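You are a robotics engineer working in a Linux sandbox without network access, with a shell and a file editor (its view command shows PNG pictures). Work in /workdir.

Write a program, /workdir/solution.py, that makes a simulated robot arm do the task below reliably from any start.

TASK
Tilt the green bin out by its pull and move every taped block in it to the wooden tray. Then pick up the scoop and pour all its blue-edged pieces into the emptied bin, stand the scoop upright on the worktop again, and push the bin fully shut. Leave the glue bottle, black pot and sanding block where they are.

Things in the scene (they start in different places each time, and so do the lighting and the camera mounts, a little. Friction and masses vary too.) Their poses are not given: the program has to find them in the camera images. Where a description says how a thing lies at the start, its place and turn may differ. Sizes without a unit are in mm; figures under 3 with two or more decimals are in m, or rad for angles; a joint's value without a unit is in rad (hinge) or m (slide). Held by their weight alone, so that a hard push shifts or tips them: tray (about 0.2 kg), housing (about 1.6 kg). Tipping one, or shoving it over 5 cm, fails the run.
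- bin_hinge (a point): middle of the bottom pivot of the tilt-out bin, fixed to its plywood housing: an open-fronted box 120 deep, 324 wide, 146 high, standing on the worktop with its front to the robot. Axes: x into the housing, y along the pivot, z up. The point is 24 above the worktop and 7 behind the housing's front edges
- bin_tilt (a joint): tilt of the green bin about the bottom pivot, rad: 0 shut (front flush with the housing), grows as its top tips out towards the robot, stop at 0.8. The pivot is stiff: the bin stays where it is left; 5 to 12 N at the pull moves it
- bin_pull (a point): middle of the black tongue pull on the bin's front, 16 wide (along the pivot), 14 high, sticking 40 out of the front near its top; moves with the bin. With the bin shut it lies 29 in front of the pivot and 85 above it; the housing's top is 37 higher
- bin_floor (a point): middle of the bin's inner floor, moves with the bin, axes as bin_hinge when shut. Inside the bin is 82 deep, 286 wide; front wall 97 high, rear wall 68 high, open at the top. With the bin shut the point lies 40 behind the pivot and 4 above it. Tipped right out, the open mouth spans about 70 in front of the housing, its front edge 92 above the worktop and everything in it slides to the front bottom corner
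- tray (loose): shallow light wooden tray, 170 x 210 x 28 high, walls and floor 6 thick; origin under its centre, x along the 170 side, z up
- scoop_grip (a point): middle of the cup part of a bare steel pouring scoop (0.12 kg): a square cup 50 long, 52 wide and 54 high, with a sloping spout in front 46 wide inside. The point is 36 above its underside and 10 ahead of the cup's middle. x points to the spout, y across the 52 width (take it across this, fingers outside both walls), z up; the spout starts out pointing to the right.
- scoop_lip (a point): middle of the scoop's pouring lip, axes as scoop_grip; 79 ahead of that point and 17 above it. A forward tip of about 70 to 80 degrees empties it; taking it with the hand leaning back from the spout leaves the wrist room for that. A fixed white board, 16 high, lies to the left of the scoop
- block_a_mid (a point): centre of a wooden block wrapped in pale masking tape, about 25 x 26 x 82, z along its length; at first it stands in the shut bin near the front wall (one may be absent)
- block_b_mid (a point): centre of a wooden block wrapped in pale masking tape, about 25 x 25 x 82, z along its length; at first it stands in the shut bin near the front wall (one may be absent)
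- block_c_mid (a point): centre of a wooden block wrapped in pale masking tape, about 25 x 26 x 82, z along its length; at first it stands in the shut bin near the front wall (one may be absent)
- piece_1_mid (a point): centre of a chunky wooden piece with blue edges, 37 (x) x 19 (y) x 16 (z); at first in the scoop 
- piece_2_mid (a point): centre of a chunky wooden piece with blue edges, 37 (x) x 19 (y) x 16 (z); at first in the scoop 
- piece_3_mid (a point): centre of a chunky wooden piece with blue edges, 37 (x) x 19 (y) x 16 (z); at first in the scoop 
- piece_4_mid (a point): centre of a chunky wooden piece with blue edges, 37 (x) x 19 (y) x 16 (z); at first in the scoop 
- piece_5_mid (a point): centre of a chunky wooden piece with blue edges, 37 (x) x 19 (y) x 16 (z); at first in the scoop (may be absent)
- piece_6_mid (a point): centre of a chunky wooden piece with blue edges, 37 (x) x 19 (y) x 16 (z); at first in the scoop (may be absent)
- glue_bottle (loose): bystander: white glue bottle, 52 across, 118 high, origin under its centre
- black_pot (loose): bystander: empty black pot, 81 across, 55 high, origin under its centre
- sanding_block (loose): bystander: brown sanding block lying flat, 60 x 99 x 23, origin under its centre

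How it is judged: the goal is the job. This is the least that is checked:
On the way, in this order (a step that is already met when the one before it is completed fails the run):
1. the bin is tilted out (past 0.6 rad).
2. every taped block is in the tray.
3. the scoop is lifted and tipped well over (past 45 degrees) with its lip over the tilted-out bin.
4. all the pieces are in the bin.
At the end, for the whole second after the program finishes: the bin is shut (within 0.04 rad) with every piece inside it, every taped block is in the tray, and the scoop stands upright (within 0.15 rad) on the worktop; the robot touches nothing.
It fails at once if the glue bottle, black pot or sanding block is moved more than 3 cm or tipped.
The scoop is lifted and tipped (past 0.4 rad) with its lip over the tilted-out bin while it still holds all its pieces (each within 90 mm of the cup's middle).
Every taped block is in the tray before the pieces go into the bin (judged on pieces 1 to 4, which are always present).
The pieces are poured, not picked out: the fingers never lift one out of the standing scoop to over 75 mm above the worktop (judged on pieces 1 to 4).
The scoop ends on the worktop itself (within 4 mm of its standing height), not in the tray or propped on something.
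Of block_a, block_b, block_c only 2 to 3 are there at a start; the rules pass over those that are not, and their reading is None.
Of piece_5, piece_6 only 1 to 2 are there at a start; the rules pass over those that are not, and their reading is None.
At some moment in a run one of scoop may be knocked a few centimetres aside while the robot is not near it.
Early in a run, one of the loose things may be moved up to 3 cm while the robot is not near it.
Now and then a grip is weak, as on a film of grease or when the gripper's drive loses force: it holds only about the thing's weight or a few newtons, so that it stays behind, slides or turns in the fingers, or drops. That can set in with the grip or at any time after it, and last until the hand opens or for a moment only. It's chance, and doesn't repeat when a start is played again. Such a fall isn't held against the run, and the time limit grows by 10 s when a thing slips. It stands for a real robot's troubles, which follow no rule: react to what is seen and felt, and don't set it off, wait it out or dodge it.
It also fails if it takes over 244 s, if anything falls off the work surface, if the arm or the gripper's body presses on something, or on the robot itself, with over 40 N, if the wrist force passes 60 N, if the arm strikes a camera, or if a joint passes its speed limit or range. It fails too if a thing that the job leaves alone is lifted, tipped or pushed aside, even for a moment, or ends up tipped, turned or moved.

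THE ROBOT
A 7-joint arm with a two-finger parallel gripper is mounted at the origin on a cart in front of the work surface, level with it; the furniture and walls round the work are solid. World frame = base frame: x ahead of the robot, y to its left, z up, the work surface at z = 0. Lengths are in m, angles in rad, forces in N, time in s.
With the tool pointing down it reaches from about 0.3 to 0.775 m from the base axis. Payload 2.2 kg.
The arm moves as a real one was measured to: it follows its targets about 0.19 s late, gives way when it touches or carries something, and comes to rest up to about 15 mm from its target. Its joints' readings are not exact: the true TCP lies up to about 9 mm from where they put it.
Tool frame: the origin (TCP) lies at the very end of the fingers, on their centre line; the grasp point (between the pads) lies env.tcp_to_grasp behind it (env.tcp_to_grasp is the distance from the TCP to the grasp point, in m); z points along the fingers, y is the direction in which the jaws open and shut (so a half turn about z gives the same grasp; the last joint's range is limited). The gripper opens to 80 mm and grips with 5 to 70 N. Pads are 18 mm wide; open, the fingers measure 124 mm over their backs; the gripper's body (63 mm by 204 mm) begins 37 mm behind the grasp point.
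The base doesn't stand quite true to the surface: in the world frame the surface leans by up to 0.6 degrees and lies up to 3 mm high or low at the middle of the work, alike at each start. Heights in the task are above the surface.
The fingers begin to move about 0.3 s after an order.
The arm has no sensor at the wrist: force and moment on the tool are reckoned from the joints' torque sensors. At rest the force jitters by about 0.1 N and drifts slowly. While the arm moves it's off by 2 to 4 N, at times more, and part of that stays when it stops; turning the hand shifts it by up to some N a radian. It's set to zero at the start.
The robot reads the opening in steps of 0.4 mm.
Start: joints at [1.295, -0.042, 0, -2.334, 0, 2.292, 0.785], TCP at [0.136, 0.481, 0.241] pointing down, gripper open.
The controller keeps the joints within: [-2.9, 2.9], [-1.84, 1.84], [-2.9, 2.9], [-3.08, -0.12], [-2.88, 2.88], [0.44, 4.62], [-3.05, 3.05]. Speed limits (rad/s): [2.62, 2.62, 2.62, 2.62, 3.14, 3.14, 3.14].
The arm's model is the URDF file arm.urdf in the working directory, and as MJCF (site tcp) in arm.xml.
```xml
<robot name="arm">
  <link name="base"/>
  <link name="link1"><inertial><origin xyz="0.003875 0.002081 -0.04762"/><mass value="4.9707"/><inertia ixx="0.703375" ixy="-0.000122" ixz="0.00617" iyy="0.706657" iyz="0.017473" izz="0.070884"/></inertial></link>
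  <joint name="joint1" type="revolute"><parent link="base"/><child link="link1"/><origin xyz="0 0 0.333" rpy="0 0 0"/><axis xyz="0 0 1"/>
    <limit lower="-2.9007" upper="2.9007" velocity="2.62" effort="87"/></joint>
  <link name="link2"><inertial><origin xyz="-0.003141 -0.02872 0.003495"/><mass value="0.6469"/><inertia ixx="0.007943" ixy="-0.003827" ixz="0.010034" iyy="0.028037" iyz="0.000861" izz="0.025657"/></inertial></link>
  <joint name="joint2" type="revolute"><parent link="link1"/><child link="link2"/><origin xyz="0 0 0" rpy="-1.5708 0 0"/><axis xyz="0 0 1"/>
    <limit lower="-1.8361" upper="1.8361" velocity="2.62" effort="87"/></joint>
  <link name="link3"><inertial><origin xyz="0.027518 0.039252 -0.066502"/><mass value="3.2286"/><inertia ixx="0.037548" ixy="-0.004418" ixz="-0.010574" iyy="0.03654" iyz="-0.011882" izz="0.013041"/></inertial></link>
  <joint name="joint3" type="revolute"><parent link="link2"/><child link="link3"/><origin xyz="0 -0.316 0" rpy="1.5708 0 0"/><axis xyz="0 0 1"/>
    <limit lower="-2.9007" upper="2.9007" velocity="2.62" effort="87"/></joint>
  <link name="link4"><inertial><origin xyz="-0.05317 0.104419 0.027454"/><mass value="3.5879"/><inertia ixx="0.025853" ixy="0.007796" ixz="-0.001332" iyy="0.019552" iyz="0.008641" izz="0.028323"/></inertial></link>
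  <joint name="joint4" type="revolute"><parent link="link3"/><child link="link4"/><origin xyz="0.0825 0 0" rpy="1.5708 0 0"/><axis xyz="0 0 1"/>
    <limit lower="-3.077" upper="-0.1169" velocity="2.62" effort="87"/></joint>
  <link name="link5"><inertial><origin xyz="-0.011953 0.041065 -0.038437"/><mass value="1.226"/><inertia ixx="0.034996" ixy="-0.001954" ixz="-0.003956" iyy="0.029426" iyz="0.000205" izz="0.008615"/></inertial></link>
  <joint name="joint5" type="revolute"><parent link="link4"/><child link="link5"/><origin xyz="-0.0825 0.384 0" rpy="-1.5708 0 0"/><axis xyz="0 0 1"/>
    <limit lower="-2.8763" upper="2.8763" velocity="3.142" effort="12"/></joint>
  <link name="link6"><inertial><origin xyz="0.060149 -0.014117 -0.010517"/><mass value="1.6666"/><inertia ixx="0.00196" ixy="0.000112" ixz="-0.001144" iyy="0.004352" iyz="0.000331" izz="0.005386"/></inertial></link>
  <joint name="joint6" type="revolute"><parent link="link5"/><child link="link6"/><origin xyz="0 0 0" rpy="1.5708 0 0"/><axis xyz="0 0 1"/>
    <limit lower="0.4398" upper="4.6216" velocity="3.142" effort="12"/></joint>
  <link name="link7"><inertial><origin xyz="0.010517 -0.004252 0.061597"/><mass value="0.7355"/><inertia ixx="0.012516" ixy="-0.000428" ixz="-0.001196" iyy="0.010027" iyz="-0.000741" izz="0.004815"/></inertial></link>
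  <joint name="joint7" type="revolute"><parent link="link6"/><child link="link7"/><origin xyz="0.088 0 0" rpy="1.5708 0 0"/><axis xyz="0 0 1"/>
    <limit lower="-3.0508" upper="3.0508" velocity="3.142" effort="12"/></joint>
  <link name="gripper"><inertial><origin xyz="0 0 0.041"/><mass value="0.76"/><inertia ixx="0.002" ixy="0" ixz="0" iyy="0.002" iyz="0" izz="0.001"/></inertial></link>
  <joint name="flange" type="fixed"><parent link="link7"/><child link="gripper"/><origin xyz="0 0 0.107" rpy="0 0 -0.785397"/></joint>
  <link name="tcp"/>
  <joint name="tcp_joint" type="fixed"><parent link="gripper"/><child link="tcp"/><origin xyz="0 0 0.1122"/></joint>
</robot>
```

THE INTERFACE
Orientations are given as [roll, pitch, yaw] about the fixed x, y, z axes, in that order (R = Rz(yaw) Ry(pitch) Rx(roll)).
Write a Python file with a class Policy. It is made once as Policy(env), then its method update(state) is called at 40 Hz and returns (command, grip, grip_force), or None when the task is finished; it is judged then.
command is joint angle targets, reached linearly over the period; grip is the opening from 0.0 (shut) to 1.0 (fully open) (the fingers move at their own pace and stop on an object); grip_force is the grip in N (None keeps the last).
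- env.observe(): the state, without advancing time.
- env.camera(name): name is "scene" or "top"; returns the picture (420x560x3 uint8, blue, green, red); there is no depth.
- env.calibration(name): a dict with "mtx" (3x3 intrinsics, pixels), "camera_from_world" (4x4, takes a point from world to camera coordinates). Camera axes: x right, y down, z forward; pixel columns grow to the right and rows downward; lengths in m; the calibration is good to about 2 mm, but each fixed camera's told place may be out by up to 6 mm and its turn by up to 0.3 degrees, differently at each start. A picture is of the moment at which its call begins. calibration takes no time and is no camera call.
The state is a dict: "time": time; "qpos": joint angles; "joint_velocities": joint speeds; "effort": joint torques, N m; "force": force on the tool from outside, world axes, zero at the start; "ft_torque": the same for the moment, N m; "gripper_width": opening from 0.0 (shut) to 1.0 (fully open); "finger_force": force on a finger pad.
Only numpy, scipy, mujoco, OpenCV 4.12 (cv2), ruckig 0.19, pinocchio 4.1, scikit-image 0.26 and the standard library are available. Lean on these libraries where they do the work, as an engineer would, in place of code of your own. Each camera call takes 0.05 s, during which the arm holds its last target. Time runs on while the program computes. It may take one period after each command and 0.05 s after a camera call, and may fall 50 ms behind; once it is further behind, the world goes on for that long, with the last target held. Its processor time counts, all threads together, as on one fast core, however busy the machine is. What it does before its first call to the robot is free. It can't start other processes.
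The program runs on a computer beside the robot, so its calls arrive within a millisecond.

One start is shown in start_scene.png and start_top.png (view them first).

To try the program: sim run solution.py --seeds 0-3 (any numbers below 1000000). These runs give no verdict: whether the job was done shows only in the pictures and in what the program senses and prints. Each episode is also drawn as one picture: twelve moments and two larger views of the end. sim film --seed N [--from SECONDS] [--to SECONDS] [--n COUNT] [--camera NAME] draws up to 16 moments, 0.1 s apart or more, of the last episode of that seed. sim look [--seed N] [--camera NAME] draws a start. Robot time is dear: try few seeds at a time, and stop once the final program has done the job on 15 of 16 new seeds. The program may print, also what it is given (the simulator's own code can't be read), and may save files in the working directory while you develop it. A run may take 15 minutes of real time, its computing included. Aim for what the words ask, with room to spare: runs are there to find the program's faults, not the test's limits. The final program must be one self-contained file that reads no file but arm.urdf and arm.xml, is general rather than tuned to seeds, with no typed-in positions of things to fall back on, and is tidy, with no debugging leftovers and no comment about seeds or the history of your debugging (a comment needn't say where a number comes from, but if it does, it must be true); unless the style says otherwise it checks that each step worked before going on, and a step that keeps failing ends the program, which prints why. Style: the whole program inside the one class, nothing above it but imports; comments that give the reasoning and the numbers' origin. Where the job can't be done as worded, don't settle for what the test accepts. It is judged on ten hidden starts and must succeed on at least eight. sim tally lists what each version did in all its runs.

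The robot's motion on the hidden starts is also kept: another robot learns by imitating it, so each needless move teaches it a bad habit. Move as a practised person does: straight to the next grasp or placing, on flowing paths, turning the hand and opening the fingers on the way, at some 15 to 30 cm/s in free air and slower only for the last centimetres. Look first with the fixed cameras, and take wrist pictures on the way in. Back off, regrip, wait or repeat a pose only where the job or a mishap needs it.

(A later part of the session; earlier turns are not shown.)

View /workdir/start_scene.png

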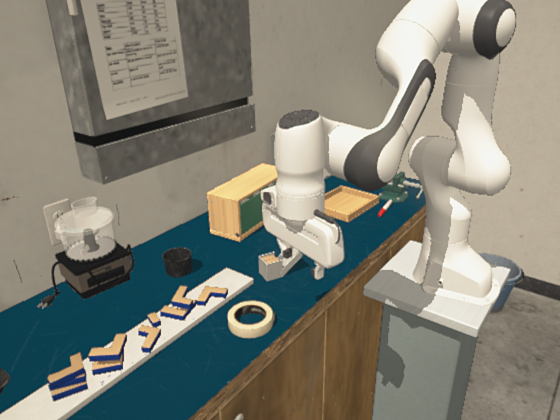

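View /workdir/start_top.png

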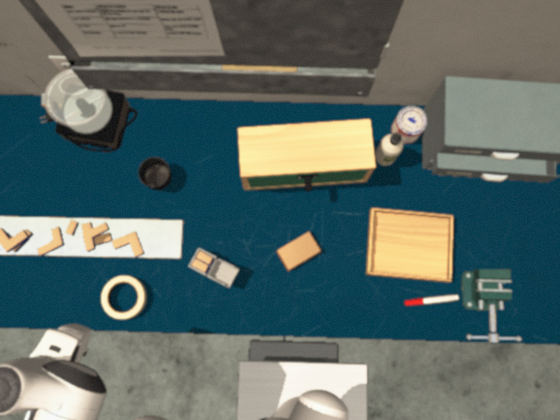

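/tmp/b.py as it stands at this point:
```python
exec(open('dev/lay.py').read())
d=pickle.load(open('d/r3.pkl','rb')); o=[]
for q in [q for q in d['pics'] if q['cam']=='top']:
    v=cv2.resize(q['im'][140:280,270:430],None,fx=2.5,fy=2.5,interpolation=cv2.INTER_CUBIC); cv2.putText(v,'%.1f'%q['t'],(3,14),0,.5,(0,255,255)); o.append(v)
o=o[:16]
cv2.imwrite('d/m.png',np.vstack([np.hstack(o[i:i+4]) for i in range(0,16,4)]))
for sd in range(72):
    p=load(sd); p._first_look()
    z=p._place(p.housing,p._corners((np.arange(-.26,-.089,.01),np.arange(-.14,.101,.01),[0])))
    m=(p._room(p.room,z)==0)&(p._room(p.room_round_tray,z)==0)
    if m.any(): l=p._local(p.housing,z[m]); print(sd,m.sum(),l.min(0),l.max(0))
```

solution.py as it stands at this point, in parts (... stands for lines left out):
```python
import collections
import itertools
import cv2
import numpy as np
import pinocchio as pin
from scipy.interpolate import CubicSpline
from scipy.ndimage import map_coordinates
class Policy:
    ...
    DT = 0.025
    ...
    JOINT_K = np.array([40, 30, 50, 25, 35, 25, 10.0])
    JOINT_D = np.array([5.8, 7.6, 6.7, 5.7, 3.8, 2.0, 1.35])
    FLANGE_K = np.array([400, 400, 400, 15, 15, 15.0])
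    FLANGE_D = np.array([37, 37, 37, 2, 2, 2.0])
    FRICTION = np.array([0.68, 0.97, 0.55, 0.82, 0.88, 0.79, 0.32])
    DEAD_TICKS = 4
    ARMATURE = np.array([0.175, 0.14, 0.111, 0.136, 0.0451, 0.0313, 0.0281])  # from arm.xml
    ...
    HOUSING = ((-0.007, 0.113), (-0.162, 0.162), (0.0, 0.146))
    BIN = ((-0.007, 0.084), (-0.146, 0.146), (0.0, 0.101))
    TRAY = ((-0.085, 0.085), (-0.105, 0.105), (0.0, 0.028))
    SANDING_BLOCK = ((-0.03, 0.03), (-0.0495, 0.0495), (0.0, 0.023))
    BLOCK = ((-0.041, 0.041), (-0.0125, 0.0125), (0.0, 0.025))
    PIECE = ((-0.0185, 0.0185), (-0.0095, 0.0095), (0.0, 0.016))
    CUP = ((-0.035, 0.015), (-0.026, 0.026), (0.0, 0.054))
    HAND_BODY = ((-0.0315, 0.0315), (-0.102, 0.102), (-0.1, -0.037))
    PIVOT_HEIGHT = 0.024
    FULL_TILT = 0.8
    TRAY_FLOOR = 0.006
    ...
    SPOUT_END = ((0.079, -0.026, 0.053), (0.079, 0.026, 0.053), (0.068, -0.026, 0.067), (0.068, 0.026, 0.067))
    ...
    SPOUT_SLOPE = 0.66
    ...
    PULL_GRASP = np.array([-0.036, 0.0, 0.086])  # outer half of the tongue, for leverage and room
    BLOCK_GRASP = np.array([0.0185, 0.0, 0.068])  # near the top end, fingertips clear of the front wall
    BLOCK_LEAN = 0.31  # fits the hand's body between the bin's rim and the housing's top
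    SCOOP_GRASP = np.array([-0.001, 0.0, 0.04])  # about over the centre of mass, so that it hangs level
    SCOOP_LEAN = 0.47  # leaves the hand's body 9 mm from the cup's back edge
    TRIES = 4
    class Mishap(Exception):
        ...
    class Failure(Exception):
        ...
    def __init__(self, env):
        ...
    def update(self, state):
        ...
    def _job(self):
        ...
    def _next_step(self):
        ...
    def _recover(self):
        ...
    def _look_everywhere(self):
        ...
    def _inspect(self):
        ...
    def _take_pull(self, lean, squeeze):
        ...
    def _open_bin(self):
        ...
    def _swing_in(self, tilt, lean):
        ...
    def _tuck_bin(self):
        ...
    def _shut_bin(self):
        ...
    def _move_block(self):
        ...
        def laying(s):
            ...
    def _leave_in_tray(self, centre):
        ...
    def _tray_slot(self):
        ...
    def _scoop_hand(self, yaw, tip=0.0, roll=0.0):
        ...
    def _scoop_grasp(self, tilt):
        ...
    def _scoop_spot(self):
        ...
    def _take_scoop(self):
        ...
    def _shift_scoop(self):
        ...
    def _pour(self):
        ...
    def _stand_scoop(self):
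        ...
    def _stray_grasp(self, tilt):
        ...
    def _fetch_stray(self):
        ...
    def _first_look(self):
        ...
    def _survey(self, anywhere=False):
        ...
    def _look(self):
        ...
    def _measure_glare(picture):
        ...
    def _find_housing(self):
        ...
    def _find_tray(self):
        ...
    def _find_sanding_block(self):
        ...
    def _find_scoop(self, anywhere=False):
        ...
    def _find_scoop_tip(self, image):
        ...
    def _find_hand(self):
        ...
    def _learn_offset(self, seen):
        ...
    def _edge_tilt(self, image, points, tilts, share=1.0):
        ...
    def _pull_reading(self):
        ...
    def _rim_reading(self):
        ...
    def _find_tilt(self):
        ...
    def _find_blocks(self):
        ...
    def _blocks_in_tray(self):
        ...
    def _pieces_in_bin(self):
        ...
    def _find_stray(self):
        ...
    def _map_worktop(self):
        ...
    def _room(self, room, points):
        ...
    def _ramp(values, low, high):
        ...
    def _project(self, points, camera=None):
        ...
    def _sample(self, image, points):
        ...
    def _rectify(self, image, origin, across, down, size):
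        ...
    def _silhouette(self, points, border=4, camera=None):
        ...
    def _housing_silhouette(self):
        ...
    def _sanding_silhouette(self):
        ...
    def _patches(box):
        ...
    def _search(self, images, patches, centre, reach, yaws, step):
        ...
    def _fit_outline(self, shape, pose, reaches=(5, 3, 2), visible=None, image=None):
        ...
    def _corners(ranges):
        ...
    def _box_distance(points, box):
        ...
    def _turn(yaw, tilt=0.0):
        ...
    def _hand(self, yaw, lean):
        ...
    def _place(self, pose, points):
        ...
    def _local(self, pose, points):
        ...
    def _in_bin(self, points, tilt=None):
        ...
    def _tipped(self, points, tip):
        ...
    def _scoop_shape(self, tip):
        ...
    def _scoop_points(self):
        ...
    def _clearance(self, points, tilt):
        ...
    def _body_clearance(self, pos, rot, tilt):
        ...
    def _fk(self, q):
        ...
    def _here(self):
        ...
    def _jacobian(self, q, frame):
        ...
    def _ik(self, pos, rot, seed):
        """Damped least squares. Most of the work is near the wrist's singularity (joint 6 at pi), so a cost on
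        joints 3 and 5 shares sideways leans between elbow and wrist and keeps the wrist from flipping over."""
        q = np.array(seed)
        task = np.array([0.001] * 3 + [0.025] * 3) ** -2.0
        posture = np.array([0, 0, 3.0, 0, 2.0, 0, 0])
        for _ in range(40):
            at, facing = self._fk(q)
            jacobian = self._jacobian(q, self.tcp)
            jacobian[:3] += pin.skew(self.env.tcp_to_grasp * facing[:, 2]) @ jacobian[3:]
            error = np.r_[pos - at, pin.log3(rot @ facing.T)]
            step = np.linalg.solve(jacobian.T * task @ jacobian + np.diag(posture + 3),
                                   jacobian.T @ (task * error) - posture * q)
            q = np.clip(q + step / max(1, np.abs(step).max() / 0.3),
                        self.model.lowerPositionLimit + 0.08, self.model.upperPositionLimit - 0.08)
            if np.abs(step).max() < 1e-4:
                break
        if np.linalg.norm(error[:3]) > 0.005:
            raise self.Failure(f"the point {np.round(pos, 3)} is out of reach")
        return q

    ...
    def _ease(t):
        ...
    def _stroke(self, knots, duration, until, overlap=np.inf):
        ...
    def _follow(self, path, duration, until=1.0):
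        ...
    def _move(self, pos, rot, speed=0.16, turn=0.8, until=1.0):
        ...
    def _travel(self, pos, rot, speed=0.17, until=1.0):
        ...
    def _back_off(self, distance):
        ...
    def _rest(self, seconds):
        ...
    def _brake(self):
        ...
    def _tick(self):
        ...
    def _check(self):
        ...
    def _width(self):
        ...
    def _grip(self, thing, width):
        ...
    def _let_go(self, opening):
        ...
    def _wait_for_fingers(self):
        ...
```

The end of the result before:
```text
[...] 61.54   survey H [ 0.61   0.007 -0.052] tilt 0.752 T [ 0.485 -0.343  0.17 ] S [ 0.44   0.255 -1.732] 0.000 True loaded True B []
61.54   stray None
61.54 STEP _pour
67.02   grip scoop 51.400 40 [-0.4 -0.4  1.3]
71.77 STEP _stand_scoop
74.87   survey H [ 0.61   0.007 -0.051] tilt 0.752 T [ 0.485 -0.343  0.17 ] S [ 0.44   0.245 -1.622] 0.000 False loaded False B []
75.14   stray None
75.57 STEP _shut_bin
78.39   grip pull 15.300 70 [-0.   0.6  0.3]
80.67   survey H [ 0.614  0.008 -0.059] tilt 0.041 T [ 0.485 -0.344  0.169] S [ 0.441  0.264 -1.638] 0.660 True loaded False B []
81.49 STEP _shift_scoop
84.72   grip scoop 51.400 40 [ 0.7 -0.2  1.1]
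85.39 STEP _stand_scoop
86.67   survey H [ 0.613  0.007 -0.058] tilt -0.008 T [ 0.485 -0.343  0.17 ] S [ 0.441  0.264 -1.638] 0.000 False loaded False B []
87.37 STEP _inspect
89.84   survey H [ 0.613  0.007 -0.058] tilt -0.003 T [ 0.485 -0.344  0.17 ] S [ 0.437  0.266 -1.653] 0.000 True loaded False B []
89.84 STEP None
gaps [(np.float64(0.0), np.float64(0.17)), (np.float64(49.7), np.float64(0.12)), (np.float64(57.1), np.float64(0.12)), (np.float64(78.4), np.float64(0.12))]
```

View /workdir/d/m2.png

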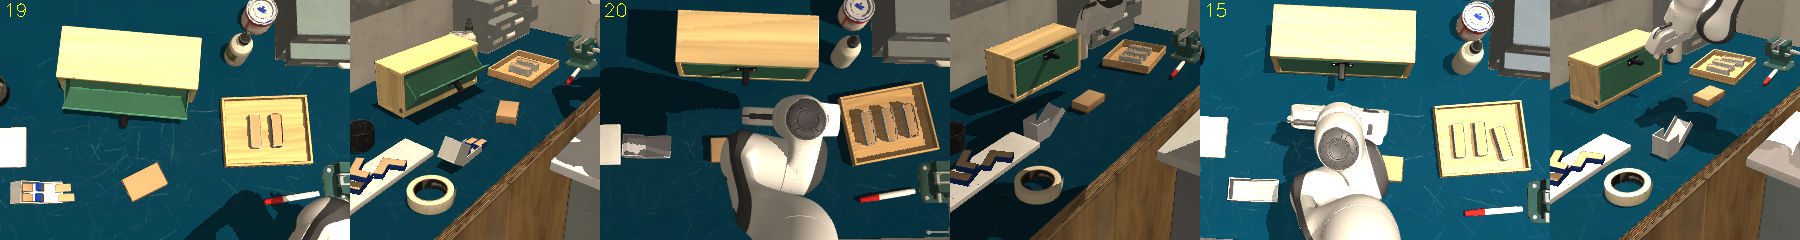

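```bash
cd /workdir && cat > /tmp/b.py <<'E'
exec(open('dev/lay.py').read())
d=pickle.load(open('d/r19.pkl','rb'))
for l in [l for l in d['log'] if 37.5<l['time']<47][::20]: print('%.1f'%l['time'],l['qd'].round(2),l['pm'],l['who'][:2])
q=[q for q in d['pics'] if q['cam']=='top'][-2]; s=d['pics'][-1]
cv2.imwrite('d/m.png',np.hstack([cv2.resize(q['im'][215:295,120:220],None,fx=7,fy=7,interpolation=cv2.INTER_CUBIC),cv2.resize(s['im'][230:310,220:320],None,fx=7,fy=7,interpolation=cv2.INTER_CUBIC)]))
E
python3 /tmp/b.py
```

View /workdir/d/m.png

```text
37.5 [ 0.94  0.49 -0.13 -2.22 -0.29  2.3   0.38] [0.348 0.307 0.041] ['_rest', '_let_go']
38.1 [ 0.94  0.47 -0.12 -2.2  -0.29  2.27  0.38] [0.348 0.308 0.042] ['_move', '_back_off']
38.6 [ 0.91  0.34 -0.06 -2.13 -0.29  2.08  0.42] [0.353 0.347 0.122] ['_travel', '_take_pull']
39.1 [ 0.66  0.12 -0.02 -2.43 -0.52  2.42  0.94] [0.39  0.276 0.148] ['_travel', '_take_pull']
39.6 [ 0.25  0.01 -0.04 -2.62 -0.84  2.89  1.63] [0.451 0.146 0.165] ['_travel', '_take_pull']
40.1 [ 0.09  0.03 -0.05 -2.62 -0.98  3.06  1.9 ] [0.481 0.081 0.174] ['_move', '_take_pull']
40.6 [ 0.05  0.03 -0.04 -2.6  -1.12  3.06  2.01] [0.483 0.071 0.175] ['_move', '_take_pull']
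41.1 [-0.01  0.04 -0.02 -2.57 -1.33  3.05  2.19] [0.484 0.057 0.174] ['_move', '_take_pull']
41.6 [ 0.02  0.07 -0.06 -2.55 -1.42  3.05  2.26] [0.486 0.047 0.169] ['_move', '_take_pull']
42.1 [ 0.22  0.11 -0.21 -2.56 -1.13  3.1   2.04] [0.49  0.066 0.159] ['_move', '_take_pull']
42.6 [ 0.55  0.18 -0.43 -2.6  -0.48  3.18  1.52] [0.499 0.093 0.146] ['_move', '_take_pull']
43.1 [ 0.83  0.24 -0.6  -2.63  0.17  3.26  0.99] [0.503 0.082 0.137] ['_move', '_take_pull']
43.6 [ 0.84  0.29 -0.58 -2.62  0.35  3.3   0.85] [0.501 0.066 0.129] ['_move', '_take_pull']
44.1 [ 0.68  0.31 -0.45 -2.59  0.22  3.31  0.95] [0.51  0.071 0.117] ['_move', '_take_pull']
44.6 [ 0.55  0.33 -0.34 -2.56  0.08  3.31  1.06] [0.517 0.08  0.108] ['_move', '_take_pull']
45.1 [ 0.51  0.36 -0.31 -2.55  0.06  3.32  1.07] [0.521 0.083 0.101] ['_move', '_take_pull']
45.6 [ 0.53  0.37 -0.32 -2.55  0.13  3.33  1.02] [0.521 0.079 0.097] ['_grip', '_grip']
46.1 [ 0.55  0.38 -0.34 -2.55  0.18  3.34  0.98] [0.521 0.074 0.096] ['_grip', '_grip']
46.6 [ 0.56  0.38 -0.34 -2.55  0.19  3.34  0.97] [0.521 0.074 0.096] ['_grip', '_grip']
```

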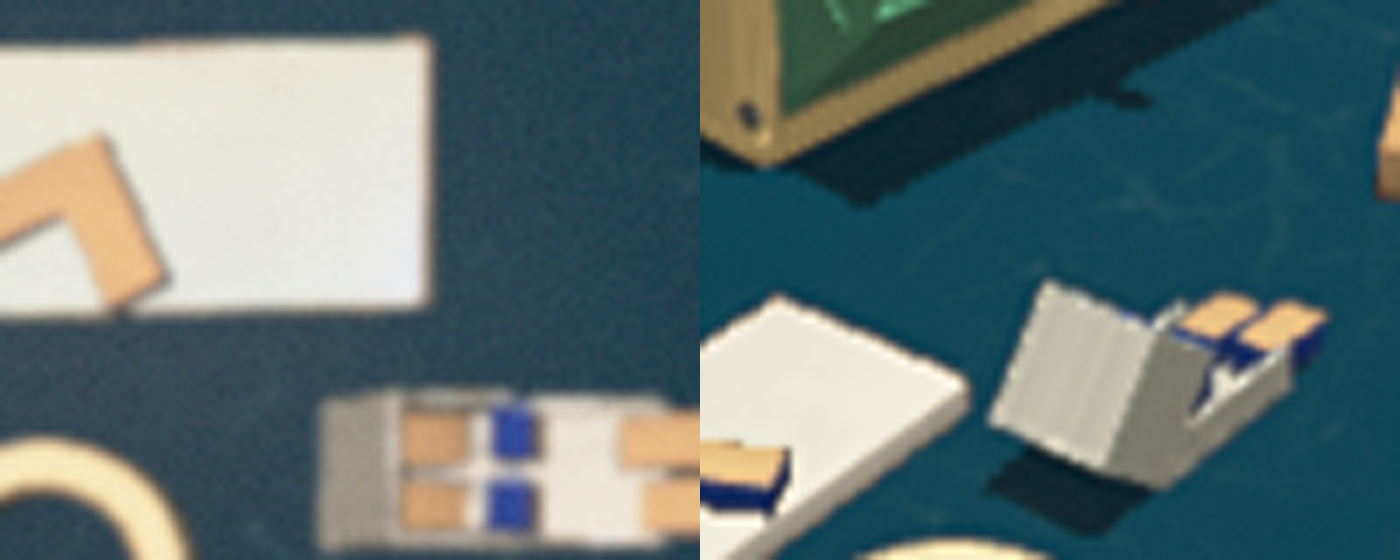

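```bash
cd /workdir && cat > dev/iktest.py <<'E'
exec(open('dev/lay.py').read())
import re,types,pinocchio as pin,os
from scipy.interpolate import CubicSpline
src=open('solution.py').read()
if not os.path.exists('d/lays.pkl'):
    L=[]
    for sd in range(72):
        p=load(sd)
        try: p._first_look(); L.append((sd,p.housing,p.tray,p.scoop,p._scoop_spot()))
        except p.Failure: pass
    pickle.dump(L,open('d/lays.pkl','wb'))
L=pickle.load(open('d/lays.pkl','rb'))
def test(w3,w5,ot=.025):
    g={}; exec(src.replace(re.search(r'posture = np.array\(.*\)',src)[0],f'posture = np.array([0,0,{w3},0,{w5},0,0.])').replace('[0.025] * 3',f'[{ot}] * 3'),g)
    class P(g['Policy']):
        def _stroke(s,knots,duration,until,overlap=0):
            path=CubicSpline(np.linspace(0,1,len(knots)+1),[s.q_goal]+knots); need=np.abs(path(np.linspace(.2,.8,7),1)).max()/.8
            s.q_goal=knots[-1]; e=np.linalg.norm(pin.log3(s._fk(s.q_goal)[1]@s.goal[1].T))
            s.R.append((max(need-duration,0),e,max(need,duration),abs(knots[-1][2]))); return []
    class E: tcp_to_grasp=.0088
    out={}
    for sd,H,T,S,spot in L[::2]:
        p=P(E); p.housing=H; p.R=[]
        def run(name,*gens):
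            p.R=[]
            for f in gens: list(f())
            r=np.array(p.R); out.setdefault(name,[]).append((r[1:,0].max() if len(r)>1 else 0,r[:,1].max(),r[:,2].sum(),r[:,3].max()))
        def home(): p.q_goal=np.array([1.295,-.042,0,-2.334,0,2.292,.785]); p.goal=p._fk(p.q_goal)
        def pull(t,lean):
            rot=p._hand(H[2],lean); gr=p._in_bin(p.PULL_GRASP,t); w=p._hand(H[2],min(lean,.55))[:,2]
            return [lambda:p._travel(gr-.09*w,rot),lambda:p._move(gr,rot,speed=.09)]
        def arc(t0,t1,l0,l1,d): return lambda:p._follow(lambda s:(p._in_bin(p.PULL_GRASP,t0+s*(t1-t0)),p._hand(H[2],l0+s*(l1-l0))),d)
        for t in(0,.2,.32):
            home(); l=.27+.6*t; run(f'open{t}',*pull(t,l),arc(t,.78,l,.55,2.))
        for y in(-.09,0,.09):
            rot=p._hand(H[2],.31); gr=p._in_bin(p.BLOCK_GRASP+[0,y,0],.8); w=-p._hand(H[2],.5)[:,2]; c=p._place(T,[0,y*.55,.06]); r2=p._hand(T[2],.31)
            run('block',lambda:p._travel(gr+.08*w,rot),lambda:p._move(gr,rot,speed=.09),lambda:p._move(gr+.125*w,rot,speed=.12),lambda:p._travel(c+[0,0,.085],r2),lambda:p._move(c,r2,speed=.1),lambda:p._move(c-[.03,0,.035],r2,speed=.05),lambda:p._move(c+[-.03,0,.09],r2,speed=.13))
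        r=p._scoop_hand(S[2]); gr=p._place(S,p.SCOOP_GRASP); ov=p._place(H,[-.04,.06,.18]); yw=H[2]-np.pi/2; r2=p._scoop_hand(spot[2]); st=p._place(spot,p.SCOOP_GRASP)
        run('take',lambda:p._travel(gr-.11*r[:,2],r),lambda:p._move(gr,r,speed=.1),lambda:p._move(gr-.135*r[:,2],r,speed=.11))
        run('pour',lambda:p._travel(ov,p._scoop_hand(yw),speed=.14),lambda:p._move(ov,p._scoop_hand(yw,.7),turn=.7),lambda:p._move(ov,p._scoop_hand(yw,1.42),turn=.42),lambda:p._move(ov,p._scoop_hand(yw),turn=.9))
        run('stand',lambda:p._travel(st-.125*r2[:,2],r2),lambda:p._move(st,r2,speed=.11),lambda:p._move(st-.115*r2[:,2],r2,speed=.12))
        for t in(.8,.35):
            run(f'shut{t}',*pull(t,t+.1),arc(t,-.08,t+.1,.1,.8+1.4*(t+.08)),lambda:p._move(p.goal[0]+[-.06,0,.05],p.goal[1],speed=.1))
        run('tuck',*pull(.8,.55),arc(.8,.35,.55,.1,1.4))
    print('w',w3,w5,ot)
    for k,v in out.items(): v=np.array(v); print('  %-9s stretch max %.1f n>.7: %d | ori err max %.3f mean %.3f | time mean %.1f max %.1f | q3 %.2f'%(k,v[:,0].max(),(v[:,0]>.7).sum(),v[:,1].max(),v[:,1].mean(),v[:,2].mean(),v[:,2].max(),v[:,3].max()))
for a in eval(sys.argv[1]): test(*a)
E
python3 dev/iktest.py "[(3,2),(3,6),(3,15),(6,15,.04)]"
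```

```text
Traceback (most recent call last):
  File "/workdir/dev/iktest.py", line 47, in <module>
    for a in eval(sys.argv[1]): test(*a)
                                ~~~~^^^^
  File "/workdir/dev/iktest.py", line 34, in test
    home(); l=.27+.6*t; run(f'open{t}',*pull(t,l),arc(t,.78,l,.55,2.))
                        ~~~^^^^^^^^^^^^^^^^^^^^^^^^^^^^^^^^^^^^^^^^^^^
  File "/workdir/dev/iktest.py", line 26, in run
    for f in gens: list(f())
                   ~~~~^^^^^
  File "<string>", line 1043, in _move
  File "<string>", line 1034, in _follow
  File "<string>", line 1006, in _ik
Policy.Failure: the point [0.46  0.042 0.114] is out of reach
```

```bash
cd /workdir && python3 - <<'E'
s=open('dev/iktest.py').read()
s=s.replace("            for f in gens: list(f())\n","            try:\n                for f in gens: list(f())\n            except p.Failure as w: print('  FAIL',sd,name,H,p.q_goal); return\n")
open('dev/iktest.py','w').write(s)
E
python3 dev/iktest.py "[(3,2),(3,6),(3,15),(6,15,.04)]"
```

```text
  FAIL 11 open0.32 [ 0.53   0.033 -0.115] [-0.685 -0.156  0.768 -2.876 -0.285  3.215  1.288]
  FAIL 11 shut0.35 [ 0.53   0.033 -0.115] [-0.642 -0.148  0.708 -2.87  -0.354  3.197  1.337]
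w 3 2 0.025
  open0     stretch max 0.0 n>.7: 0 | ori err max 0.002 mean 0.001 | time mean 6.5 max 6.9 | q3 0.28
  open0.2   stretch max 4.8 n>.7: 9 | ori err max 0.004 mean 0.002 | time mean 6.9 max 11.0 | q3 0.50
  open0.32  stretch max 7.6 n>.7: 15 | ori err max 0.153 mean 0.014 | time mean 7.9 max 13.5 | q3 0.62
  block     stretch max 4.7 n>.7: 51 | ori err max 0.004 mean 0.002 | time mean 9.8 max 16.1 | q3 1.55
  take      stretch max 0.0 n>.7: 0 | ori err max 0.002 mean 0.001 | time mean 5.2 max 6.2 | q3 0.32
  pour      stretch max 1.4 n>.7: 31 | ori err max 0.002 mean 0.002 | time mean 7.1 max 7.8 | q3 0.29
  stand     stretch max 0.0 n>.7: 0 | ori err max 0.001 mean 0.001 | time mean 3.8 max 4.2 | q3 0.21
  shut0.8   stretch max 1.1 n>.7: 1 | ori err max 0.002 mean 0.001 | time mean 6.5 max 7.6 | q3 0.09
  shut0.35  stretch max 6.9 n>.7: 17 | ori err max 0.014 mean 0.007 | time mean 5.8 max 11.3 | q3 0.44
  tuck      stretch max 0.2 n>.7: 0 | ori err max 0.008 mean 0.003 | time mean 3.5 max 3.8 | q3 0.41
  FAIL 11 open0.32 [ 0.53   0.033 -0.115] [-2.254 -0.412  2.264 -2.686 -0.607  3.489  1.655]
w 3 6 0.025
  open0     stretch max 0.0 n>.7: 0 | ori err max 0.003 mean 0.001 | time mean 6.5 max 6.9 | q3 0.45
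  open0.2   stretch max 6.0 n>.7: 9 | ori err max 0.010 mean 0.005 | time mean 7.0 max 12.1 | q3 0.50
  open0.32  stretch max 4.1 n>.7: 12 | ori err max 0.029 mean 0.010 | time mean 6.9 max 10.1 | q3 1.58
  block     stretch max 2.2 n>.7: 20 | ori err max 0.011 mean 0.006 | time mean 8.8 max 12.0 | q3 1.67
  take      stretch max 0.8 n>.7: 1 | ori err max 0.003 mean 0.001 | time mean 5.4 max 6.5 | q3 0.79
  pour      stretch max 4.3 n>.7: 34 | ori err max 0.006 mean 0.003 | time mean 8.2 max 12.2 | q3 1.33
  stand     stretch max 0.0 n>.7: 0 | ori err max 0.002 mean 0.001 | time mean 3.8 max 4.2 | q3 0.50
  shut0.8   stretch max 0.1 n>.7: 0 | ori err max 0.005 mean 0.002 | time mean 6.4 max 6.6 | q3 0.33
  shut0.35  stretch max 5.3 n>.7: 12 | ori err max 0.027 mean 0.012 | time mean 5.0 max 15.1 | q3 2.29
  tuck      stretch max 0.3 n>.7: 0 | ori err max 0.009 mean 0.005 | time mean 3.5 max 4.4 | q3 1.02
w 3 15 0.025
  open0     stretch max 0.3 n>.7: 0 | ori err max 0.006 mean 0.002 | time mean 6.5 max 6.9 | q3 0.54
  open0.2   stretch max 7.5 n>.7: 8 | ori err max 0.023 mean 0.009 | time mean 7.0 max 13.6 | q3 0.63
  open0.32  stretch max 2.9 n>.7: 11 | ori err max 0.052 mean 0.011 | time mean 6.9 max 9.2 | q3 2.58
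  block     stretch max 3.3 n>.7: 30 | ori err max 0.022 mean 0.009 | time mean 9.3 max 14.8 | q3 1.74
  take      stretch max 0.3 n>.7: 0 | ori err max 0.007 mean 0.002 | time mean 5.7 max 7.0 | q3 1.34
  pour      stretch max 5.1 n>.7: 36 | ori err max 0.007 mean 0.003 | time mean 10.1 max 15.5 | q3 1.37
  stand     stretch max 0.0 n>.7: 0 | ori err max 0.003 mean 0.002 | time mean 3.8 max 4.2 | q3 0.65
  shut0.8   stretch max 0.1 n>.7: 0 | ori err max 0.006 mean 0.003 | time mean 6.3 max 6.6 | q3 1.05
  shut0.35  stretch max 4.6 n>.7: 11 | ori err max 0.048 mean 0.012 | time mean 4.9 max 11.6 | q3 2.56
  tuck      stretch max 0.3 n>.7: 0 | ori err max 0.017 mean 0.006 | time mean 3.6 max 5.8 | q3 1.18
w 6 15 0.04
  open0     stretch max 0.0 n>.7: 0 | ori err max 0.014 mean 0.006 | time mean 6.5 max 6.9 | q3 0.45
  open0.2   stretch max 2.0 n>.7: 4 | ori err max 0.048 mean 0.021 | time mean 6.6 max 8.1 | q3 0.46
  open0.32  stretch max 1.9 n>.7: 6 | ori err max 0.091 mean 0.043 | time mean 6.6 max 8.0 | q3 0.60
  block     stretch max 1.7 n>.7: 13 | ori err max 0.049 mean 0.030 | time mean 8.6 max 11.1 | q3 1.64
  take      stretch max 0.6 n>.7: 0 | ori err max 0.019 mean 0.008 | time mean 5.3 max 6.4 | q3 0.80
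  pour      stretch max 5.2 n>.7: 36 | ori err max 0.037 mean 0.012 | time mean 9.4 max 12.9 | q3 1.34
  stand     stretch max 0.0 n>.7: 0 | ori err max 0.010 mean 0.007 | time mean 3.8 max 4.2 | q3 0.54
  shut0.8   stretch max 0.1 n>.7: 0 | ori err max 0.029 mean 0.011 | time mean 6.4 max 6.6 | q3 0.39
  shut0.35  stretch max 1.9 n>.7: 6 | ori err max 0.085 mean 0.041 | time mean 4.2 max 5.8 | q3 0.53
  tuck      stretch max 0.0 n>.7: 0 | ori err max 0.050 mean 0.022 | time mean 3.5 max 3.7 | q3 0.80
```

```bash
cd /workdir && python3 dev/iktest.py "[(30,10,.03),(60,20,.03),(40,8,.045),(100,8,.045),(20,12,.04)]"
```

```text
w 30 10 0.03
  open0     stretch max 1.0 n>.7: 1 | ori err max 0.016 mean 0.007 | time mean 6.5 max 7.2 | q3 0.15
  open0.2   stretch max 2.4 n>.7: 5 | ori err max 0.038 mean 0.014 | time mean 6.6 max 8.5 | q3 0.37
  open0.32  stretch max 6.2 n>.7: 14 | ori err max 0.062 mean 0.033 | time mean 7.7 max 12.2 | q3 0.31
  block     stretch max 5.1 n>.7: 60 | ori err max 0.034 mean 0.021 | time mean 9.9 max 16.1 | q3 0.45
  take      stretch max 0.0 n>.7: 0 | ori err max 0.014 mean 0.006 | time mean 5.2 max 5.9 | q3 0.15
  pour      stretch max 1.3 n>.7: 34 | ori err max 0.016 mean 0.012 | time mean 7.1 max 7.8 | q3 0.14
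  stand     stretch max 0.0 n>.7: 0 | ori err max 0.007 mean 0.005 | time mean 3.8 max 4.2 | q3 0.11
  shut0.8   stretch max 2.3 n>.7: 7 | ori err max 0.013 mean 0.005 | time mean 6.7 max 8.8 | q3 0.04
  shut0.35  stretch max 5.7 n>.7: 14 | ori err max 0.056 mean 0.031 | time mean 5.3 max 10.0 | q3 0.32
  tuck      stretch max 0.7 n>.7: 0 | ori err max 0.042 mean 0.017 | time mean 3.6 max 4.2 | q3 0.15
w 60 20 0.03
  open0     stretch max 0.5 n>.7: 0 | ori err max 0.028 mean 0.012 | time mean 6.5 max 6.9 | q3 0.14
  open0.2   stretch max 0.7 n>.7: 0 | ori err max 0.061 mean 0.023 | time mean 6.4 max 6.8 | q3 0.28
  open0.32  stretch max 5.3 n>.7: 7 | ori err max 0.083 mean 0.046 | time mean 6.9 max 11.3 | q3 0.25
  block     stretch max 4.1 n>.7: 40 | ori err max 0.059 mean 0.037 | time mean 9.3 max 15.2 | q3 0.41
  take      stretch max 0.0 n>.7: 0 | ori err max 0.027 mean 0.011 | time mean 5.2 max 5.9 | q3 0.14
  pour      stretch max 1.3 n>.7: 33 | ori err max 0.032 mean 0.024 | time mean 7.0 max 7.7 | q3 0.14
  stand     stretch max 0.0 n>.7: 0 | ori err max 0.014 mean 0.010 | time mean 3.8 max 4.2 | q3 0.11
  shut0.8   stretch max 1.7 n>.7: 3 | ori err max 0.025 mean 0.010 | time mean 6.6 max 8.2 | q3 0.04
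  shut0.35  stretch max 4.9 n>.7: 7 | ori err max 0.077 mean 0.043 | time mean 4.6 max 9.3 | q3 0.25
  tuck      stretch max 0.4 n>.7: 0 | ori err max 0.064 mean 0.028 | time mean 3.5 max 4.0 | q3 0.13
w 40 8 0.045
  open0     stretch max 1.6 n>.7: 1 | ori err max 0.028 mean 0.012 | time mean 6.6 max 7.8 | q3 0.09
  open0.2   stretch max 0.8 n>.7: 2 | ori err max 0.075 mean 0.027 | time mean 6.5 max 6.9 | q3 0.22
  open0.32  stretch max 6.6 n>.7: 8 | ori err max 0.082 mean 0.045 | time mean 7.2 max 12.6 | q3 0.18
  block     stretch max 5.0 n>.7: 59 | ori err max 0.073 mean 0.047 | time mean 9.8 max 15.6 | q3 0.34
  take      stretch max 0.0 n>.7: 0 | ori err max 0.024 mean 0.010 | time mean 5.2 max 5.9 | q3 0.09
  pour      stretch max 1.3 n>.7: 35 | ori err max 0.029 mean 0.022 | time mean 7.1 max 7.8 | q3 0.08
  stand     stretch max 0.0 n>.7: 0 | ori err max 0.014 mean 0.009 | time mean 3.8 max 4.2 | q3 0.07
  shut0.8   stretch max 2.4 n>.7: 7 | ori err max 0.022 mean 0.009 | time mean 6.8 max 8.9 | q3 0.03
  shut0.35  stretch max 6.2 n>.7: 9 | ori err max 0.076 mean 0.042 | time mean 4.9 max 11.0 | q3 0.19
  tuck      stretch max 1.1 n>.7: 2 | ori err max 0.061 mean 0.026 | time mean 3.6 max 4.6 | q3 0.09
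w 100 8 0.045
  open0     stretch max 2.8 n>.7: 7 | ori err max 0.031 mean 0.014 | time mean 6.8 max 9.0 | q3 0.04
  open0.2   stretch max 0.9 n>.7: 1 | ori err max 0.098 mean 0.036 | time mean 6.5 max 7.0 | q3 0.10
  open0.32  stretch max 5.2 n>.7: 12 | ori err max 0.116 mean 0.048 | time mean 7.1 max 11.1 | q3 0.09
  block     stretch max 5.5 n>.7: 55 | ori err max 0.111 mean 0.065 | time mean 10.2 max 19.7 | q3 0.16
  take      stretch max 0.0 n>.7: 0 | ori err max 0.025 mean 0.011 | time mean 5.2 max 5.9 | q3 0.03
  pour      stretch max 1.3 n>.7: 36 | ori err max 0.029 mean 0.022 | time mean 7.2 max 7.8 | q3 0.03
  stand     stretch max 0.0 n>.7: 0 | ori err max 0.014 mean 0.009 | time mean 3.8 max 4.2 | q3 0.03
  shut0.8   stretch max 3.0 n>.7: 12 | ori err max 0.022 mean 0.009 | time mean 7.0 max 9.5 | q3 0.01
  shut0.35  stretch max 4.8 n>.7: 11 | ori err max 0.119 mean 0.045 | time mean 4.8 max 9.4 | q3 0.09
  tuck      stretch max 2.4 n>.7: 6 | ori err max 0.062 mean 0.027 | time mean 3.8 max 5.9 | q3 0.04
w 20 12 0.04
  open0     stretch max 0.0 n>.7: 0 | ori err max 0.025 mean 0.011 | time mean 6.5 max 6.9 | q3 0.22
  open0.2   stretch max 0.8 n>.7: 1 | ori err max 0.044 mean 0.020 | time mean 6.4 max 6.9 | q3 0.35
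  open0.32  stretch max 5.3 n>.7: 7 | ori err max 0.085 mean 0.046 | time mean 6.8 max 11.3 | q3 0.33
  block     stretch max 3.2 n>.7: 25 | ori err max 0.042 mean 0.030 | time mean 8.9 max 13.4 | q3 0.47
  take      stretch max 0.0 n>.7: 0 | ori err max 0.027 mean 0.011 | time mean 5.2 max 5.9 | q3 0.27
  pour      stretch max 1.2 n>.7: 30 | ori err max 0.034 mean 0.025 | time mean 6.9 max 7.7 | q3 0.25
  stand     stretch max 0.0 n>.7: 0 | ori err max 0.014 mean 0.009 | time mean 3.8 max 4.2 | q3 0.19
  shut0.8   stretch max 0.8 n>.7: 1 | ori err max 0.026 mean 0.010 | time mean 6.5 max 7.3 | q3 0.08
  shut0.35  stretch max 4.9 n>.7: 6 | ori err max 0.078 mean 0.043 | time mean 4.4 max 8.8 | q3 0.33
  tuck      stretch max 0.0 n>.7: 0 | ori err max 0.064 mean 0.027 | time mean 3.5 max 3.5 | q3 0.21
```

```bash
cd /workdir && python3 - <<'E'
s=open('dev/iktest.py').read()
s=s.replace("speed=.12),lambda:p._travel(c+","speed=.12)); run('tray',lambda:p._travel(c+")
s=s.replace("abs(knots[-1][2])))","abs(knots[-1][2]),abs(knots[-1][4]),knots[-1][5]))").replace("r[:,3].max()))","r[:,3].max(),r[:,4].max(),r[:,5].min(),r[:,5].max()))").replace("| q3 %.2f'","| q3 %.2f q5 %.2f q6 %.2f-%.2f'").replace("v[:,3].max()))","v[:,3].max(),v[:,4].max(),v[:,5].min(),v[:,6].max()))")
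s=s.replace("    for k,v in out.items(): v","    for k,v in out.items():\n      if k not in os.environ.get('SKIP','').split(): v")
open('dev/iktest.py','w').write(s)
E
SKIP="take pour stand tuck open0.2" python3 dev/iktest.py "[(3,2),(10,60,.03),(20,100,.025),(40,150,.025),(100,200,.025)]"
```

```text
  FAIL 11 open0.32 [ 0.53   0.033 -0.115] [-0.685 -0.156  0.768 -2.876 -0.285  3.215  1.288]
  FAIL 11 shut0.35 [ 0.53   0.033 -0.115] [-0.642 -0.148  0.708 -2.87  -0.354  3.197  1.337]
w 3 2 0.025
  open0     stretch max 0.0 n>.7: 0 | ori err max 0.002 mean 0.001 | time mean 6.5 max 6.9 | q3 0.28 q5 0.40 q6 2.73-3.76
  open0.32  stretch max 7.6 n>.7: 15 | ori err max 0.153 mean 0.014 | time mean 7.9 max 13.5 | q3 0.62 q5 2.36 q6 2.86-3.76
  block     stretch max 0.5 n>.7: 0 | ori err max 0.003 mean 0.001 | time mean 3.8 max 5.0 | q3 0.35 q5 0.51 q6 2.76-3.22
  tray      stretch max 4.7 n>.7: 51 | ori err max 0.004 mean 0.002 | time mean 5.9 max 11.7 | q3 1.55 q5 0.68 q6 2.69-3.47
  shut0.8   stretch max 1.1 n>.7: 1 | ori err max 0.002 mean 0.001 | time mean 6.5 max 7.6 | q3 0.09 q5 0.66 q6 2.59-4.36
  shut0.35  stretch max 6.9 n>.7: 17 | ori err max 0.014 mean 0.007 | time mean 5.8 max 11.3 | q3 0.44 q5 1.83 q6 2.59-3.46
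w 10 60 0.03
  open0     stretch max 0.0 n>.7: 0 | ori err max 0.027 mean 0.009 | time mean 6.5 max 6.9 | q3 0.52 q5 0.18 q6 2.73-3.76
  open0.32  stretch max 2.3 n>.7: 5 | ori err max 0.131 mean 0.045 | time mean 6.6 max 8.4 | q3 1.25 q5 0.27 q6 3.09-3.76
  block     stretch max 2.0 n>.7: 9 | ori err max 0.054 mean 0.021 | time mean 3.9 max 6.3 | q3 0.57 q5 0.31 q6 2.77-3.22
  tray      stretch max 1.7 n>.7: 8 | ori err max 0.078 mean 0.036 | time mean 4.8 max 6.6 | q3 1.67 q5 0.32 q6 2.71-3.47
  shut0.8   stretch max 0.1 n>.7: 0 | ori err max 0.029 mean 0.016 | time mean 6.4 max 6.6 | q3 1.05 q5 0.25 q6 2.59-4.36
  shut0.35  stretch max 2.2 n>.7: 5 | ori err max 0.125 mean 0.044 | time mean 4.3 max 6.2 | q3 1.24 q5 0.28 q6 2.59-3.45
w 20 100 0.025
  open0     stretch max 0.0 n>.7: 0 | ori err max 0.030 mean 0.011 | time mean 6.5 max 6.9 | q3 0.50 q5 0.17 q6 2.73-3.76
  open0.32  stretch max 1.8 n>.7: 4 | ori err max 0.139 mean 0.052 | time mean 6.5 max 7.8 | q3 0.62 q5 0.23 q6 3.10-3.76
  block     stretch max 1.5 n>.7: 4 | ori err max 0.060 mean 0.023 | time mean 3.8 max 5.7 | q3 0.50 q5 0.29 q6 2.77-3.22
  tray      stretch max 1.8 n>.7: 7 | ori err max 0.088 mean 0.045 | time mean 4.7 max 6.8 | q3 1.66 q5 0.34 q6 2.71-3.47
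  shut0.8   stretch max 0.1 n>.7: 0 | ori err max 0.039 mean 0.020 | time mean 6.4 max 6.6 | q3 1.00 q5 0.28 q6 2.59-4.36
  shut0.35  stretch max 1.7 n>.7: 4 | ori err max 0.133 mean 0.050 | time mean 4.2 max 5.7 | q3 0.57 q5 0.24 q6 2.59-3.46
w 40 150 0.025
  open0     stretch max 0.0 n>.7: 0 | ori err max 0.038 mean 0.015 | time mean 6.5 max 6.9 | q3 0.43 q5 0.15 q6 2.73-3.76
  open0.32  stretch max 1.1 n>.7: 1 | ori err max 0.151 mean 0.058 | time mean 6.4 max 7.1 | q3 0.44 q5 0.13 q6 3.13-3.76
  block     stretch max 0.5 n>.7: 0 | ori err max 0.074 mean 0.029 | time mean 3.8 max 4.9 | q3 0.36 q5 0.25 q6 2.77-3.22
  tray      stretch max 1.4 n>.7: 2 | ori err max 0.107 mean 0.064 | time mean 4.7 max 6.4 | q3 0.52 q5 0.35 q6 2.71-3.47
  shut0.8   stretch max 0.1 n>.7: 0 | ori err max 0.079 mean 0.033 | time mean 6.4 max 6.6 | q3 0.51 q5 0.37 q6 2.59-4.36
  shut0.35  stretch max 1.1 n>.7: 1 | ori err max 0.146 mean 0.056 | time mean 4.0 max 5.1 | q3 0.43 q5 0.15 q6 2.59-3.46
w 100 200 0.025
  open0     stretch max 0.0 n>.7: 0 | ori err max 0.063 mean 0.026 | time mean 6.5 max 6.9 | q3 0.29 q5 0.15 q6 2.73-3.76
  open0.32  stretch max 0.0 n>.7: 0 | ori err max 0.157 mean 0.063 | time mean 6.3 max 6.8 | q3 0.29 q5 0.15 q6 3.12-3.76
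  block     stretch max 0.0 n>.7: 0 | ori err max 0.084 mean 0.034 | time mean 3.7 max 4.9 | q3 0.26 q5 0.22 q6 2.77-3.22
  tray      stretch max 0.3 n>.7: 0 | ori err max 0.121 mean 0.083 | time mean 4.6 max 5.4 | q3 0.41 q5 0.31 q6 2.70-3.47
  shut0.8   stretch max 0.1 n>.7: 0 | ori err max 0.108 mean 0.044 | time mean 6.4 max 6.7 | q3 0.20 q5 0.39 q6 2.59-4.36
  shut0.35  stretch max 0.0 n>.7: 0 | ori err max 0.151 mean 0.061 | time mean 4.0 max 4.0 | q3 0.29 q5 0.10 q6 2.59-3.46
```

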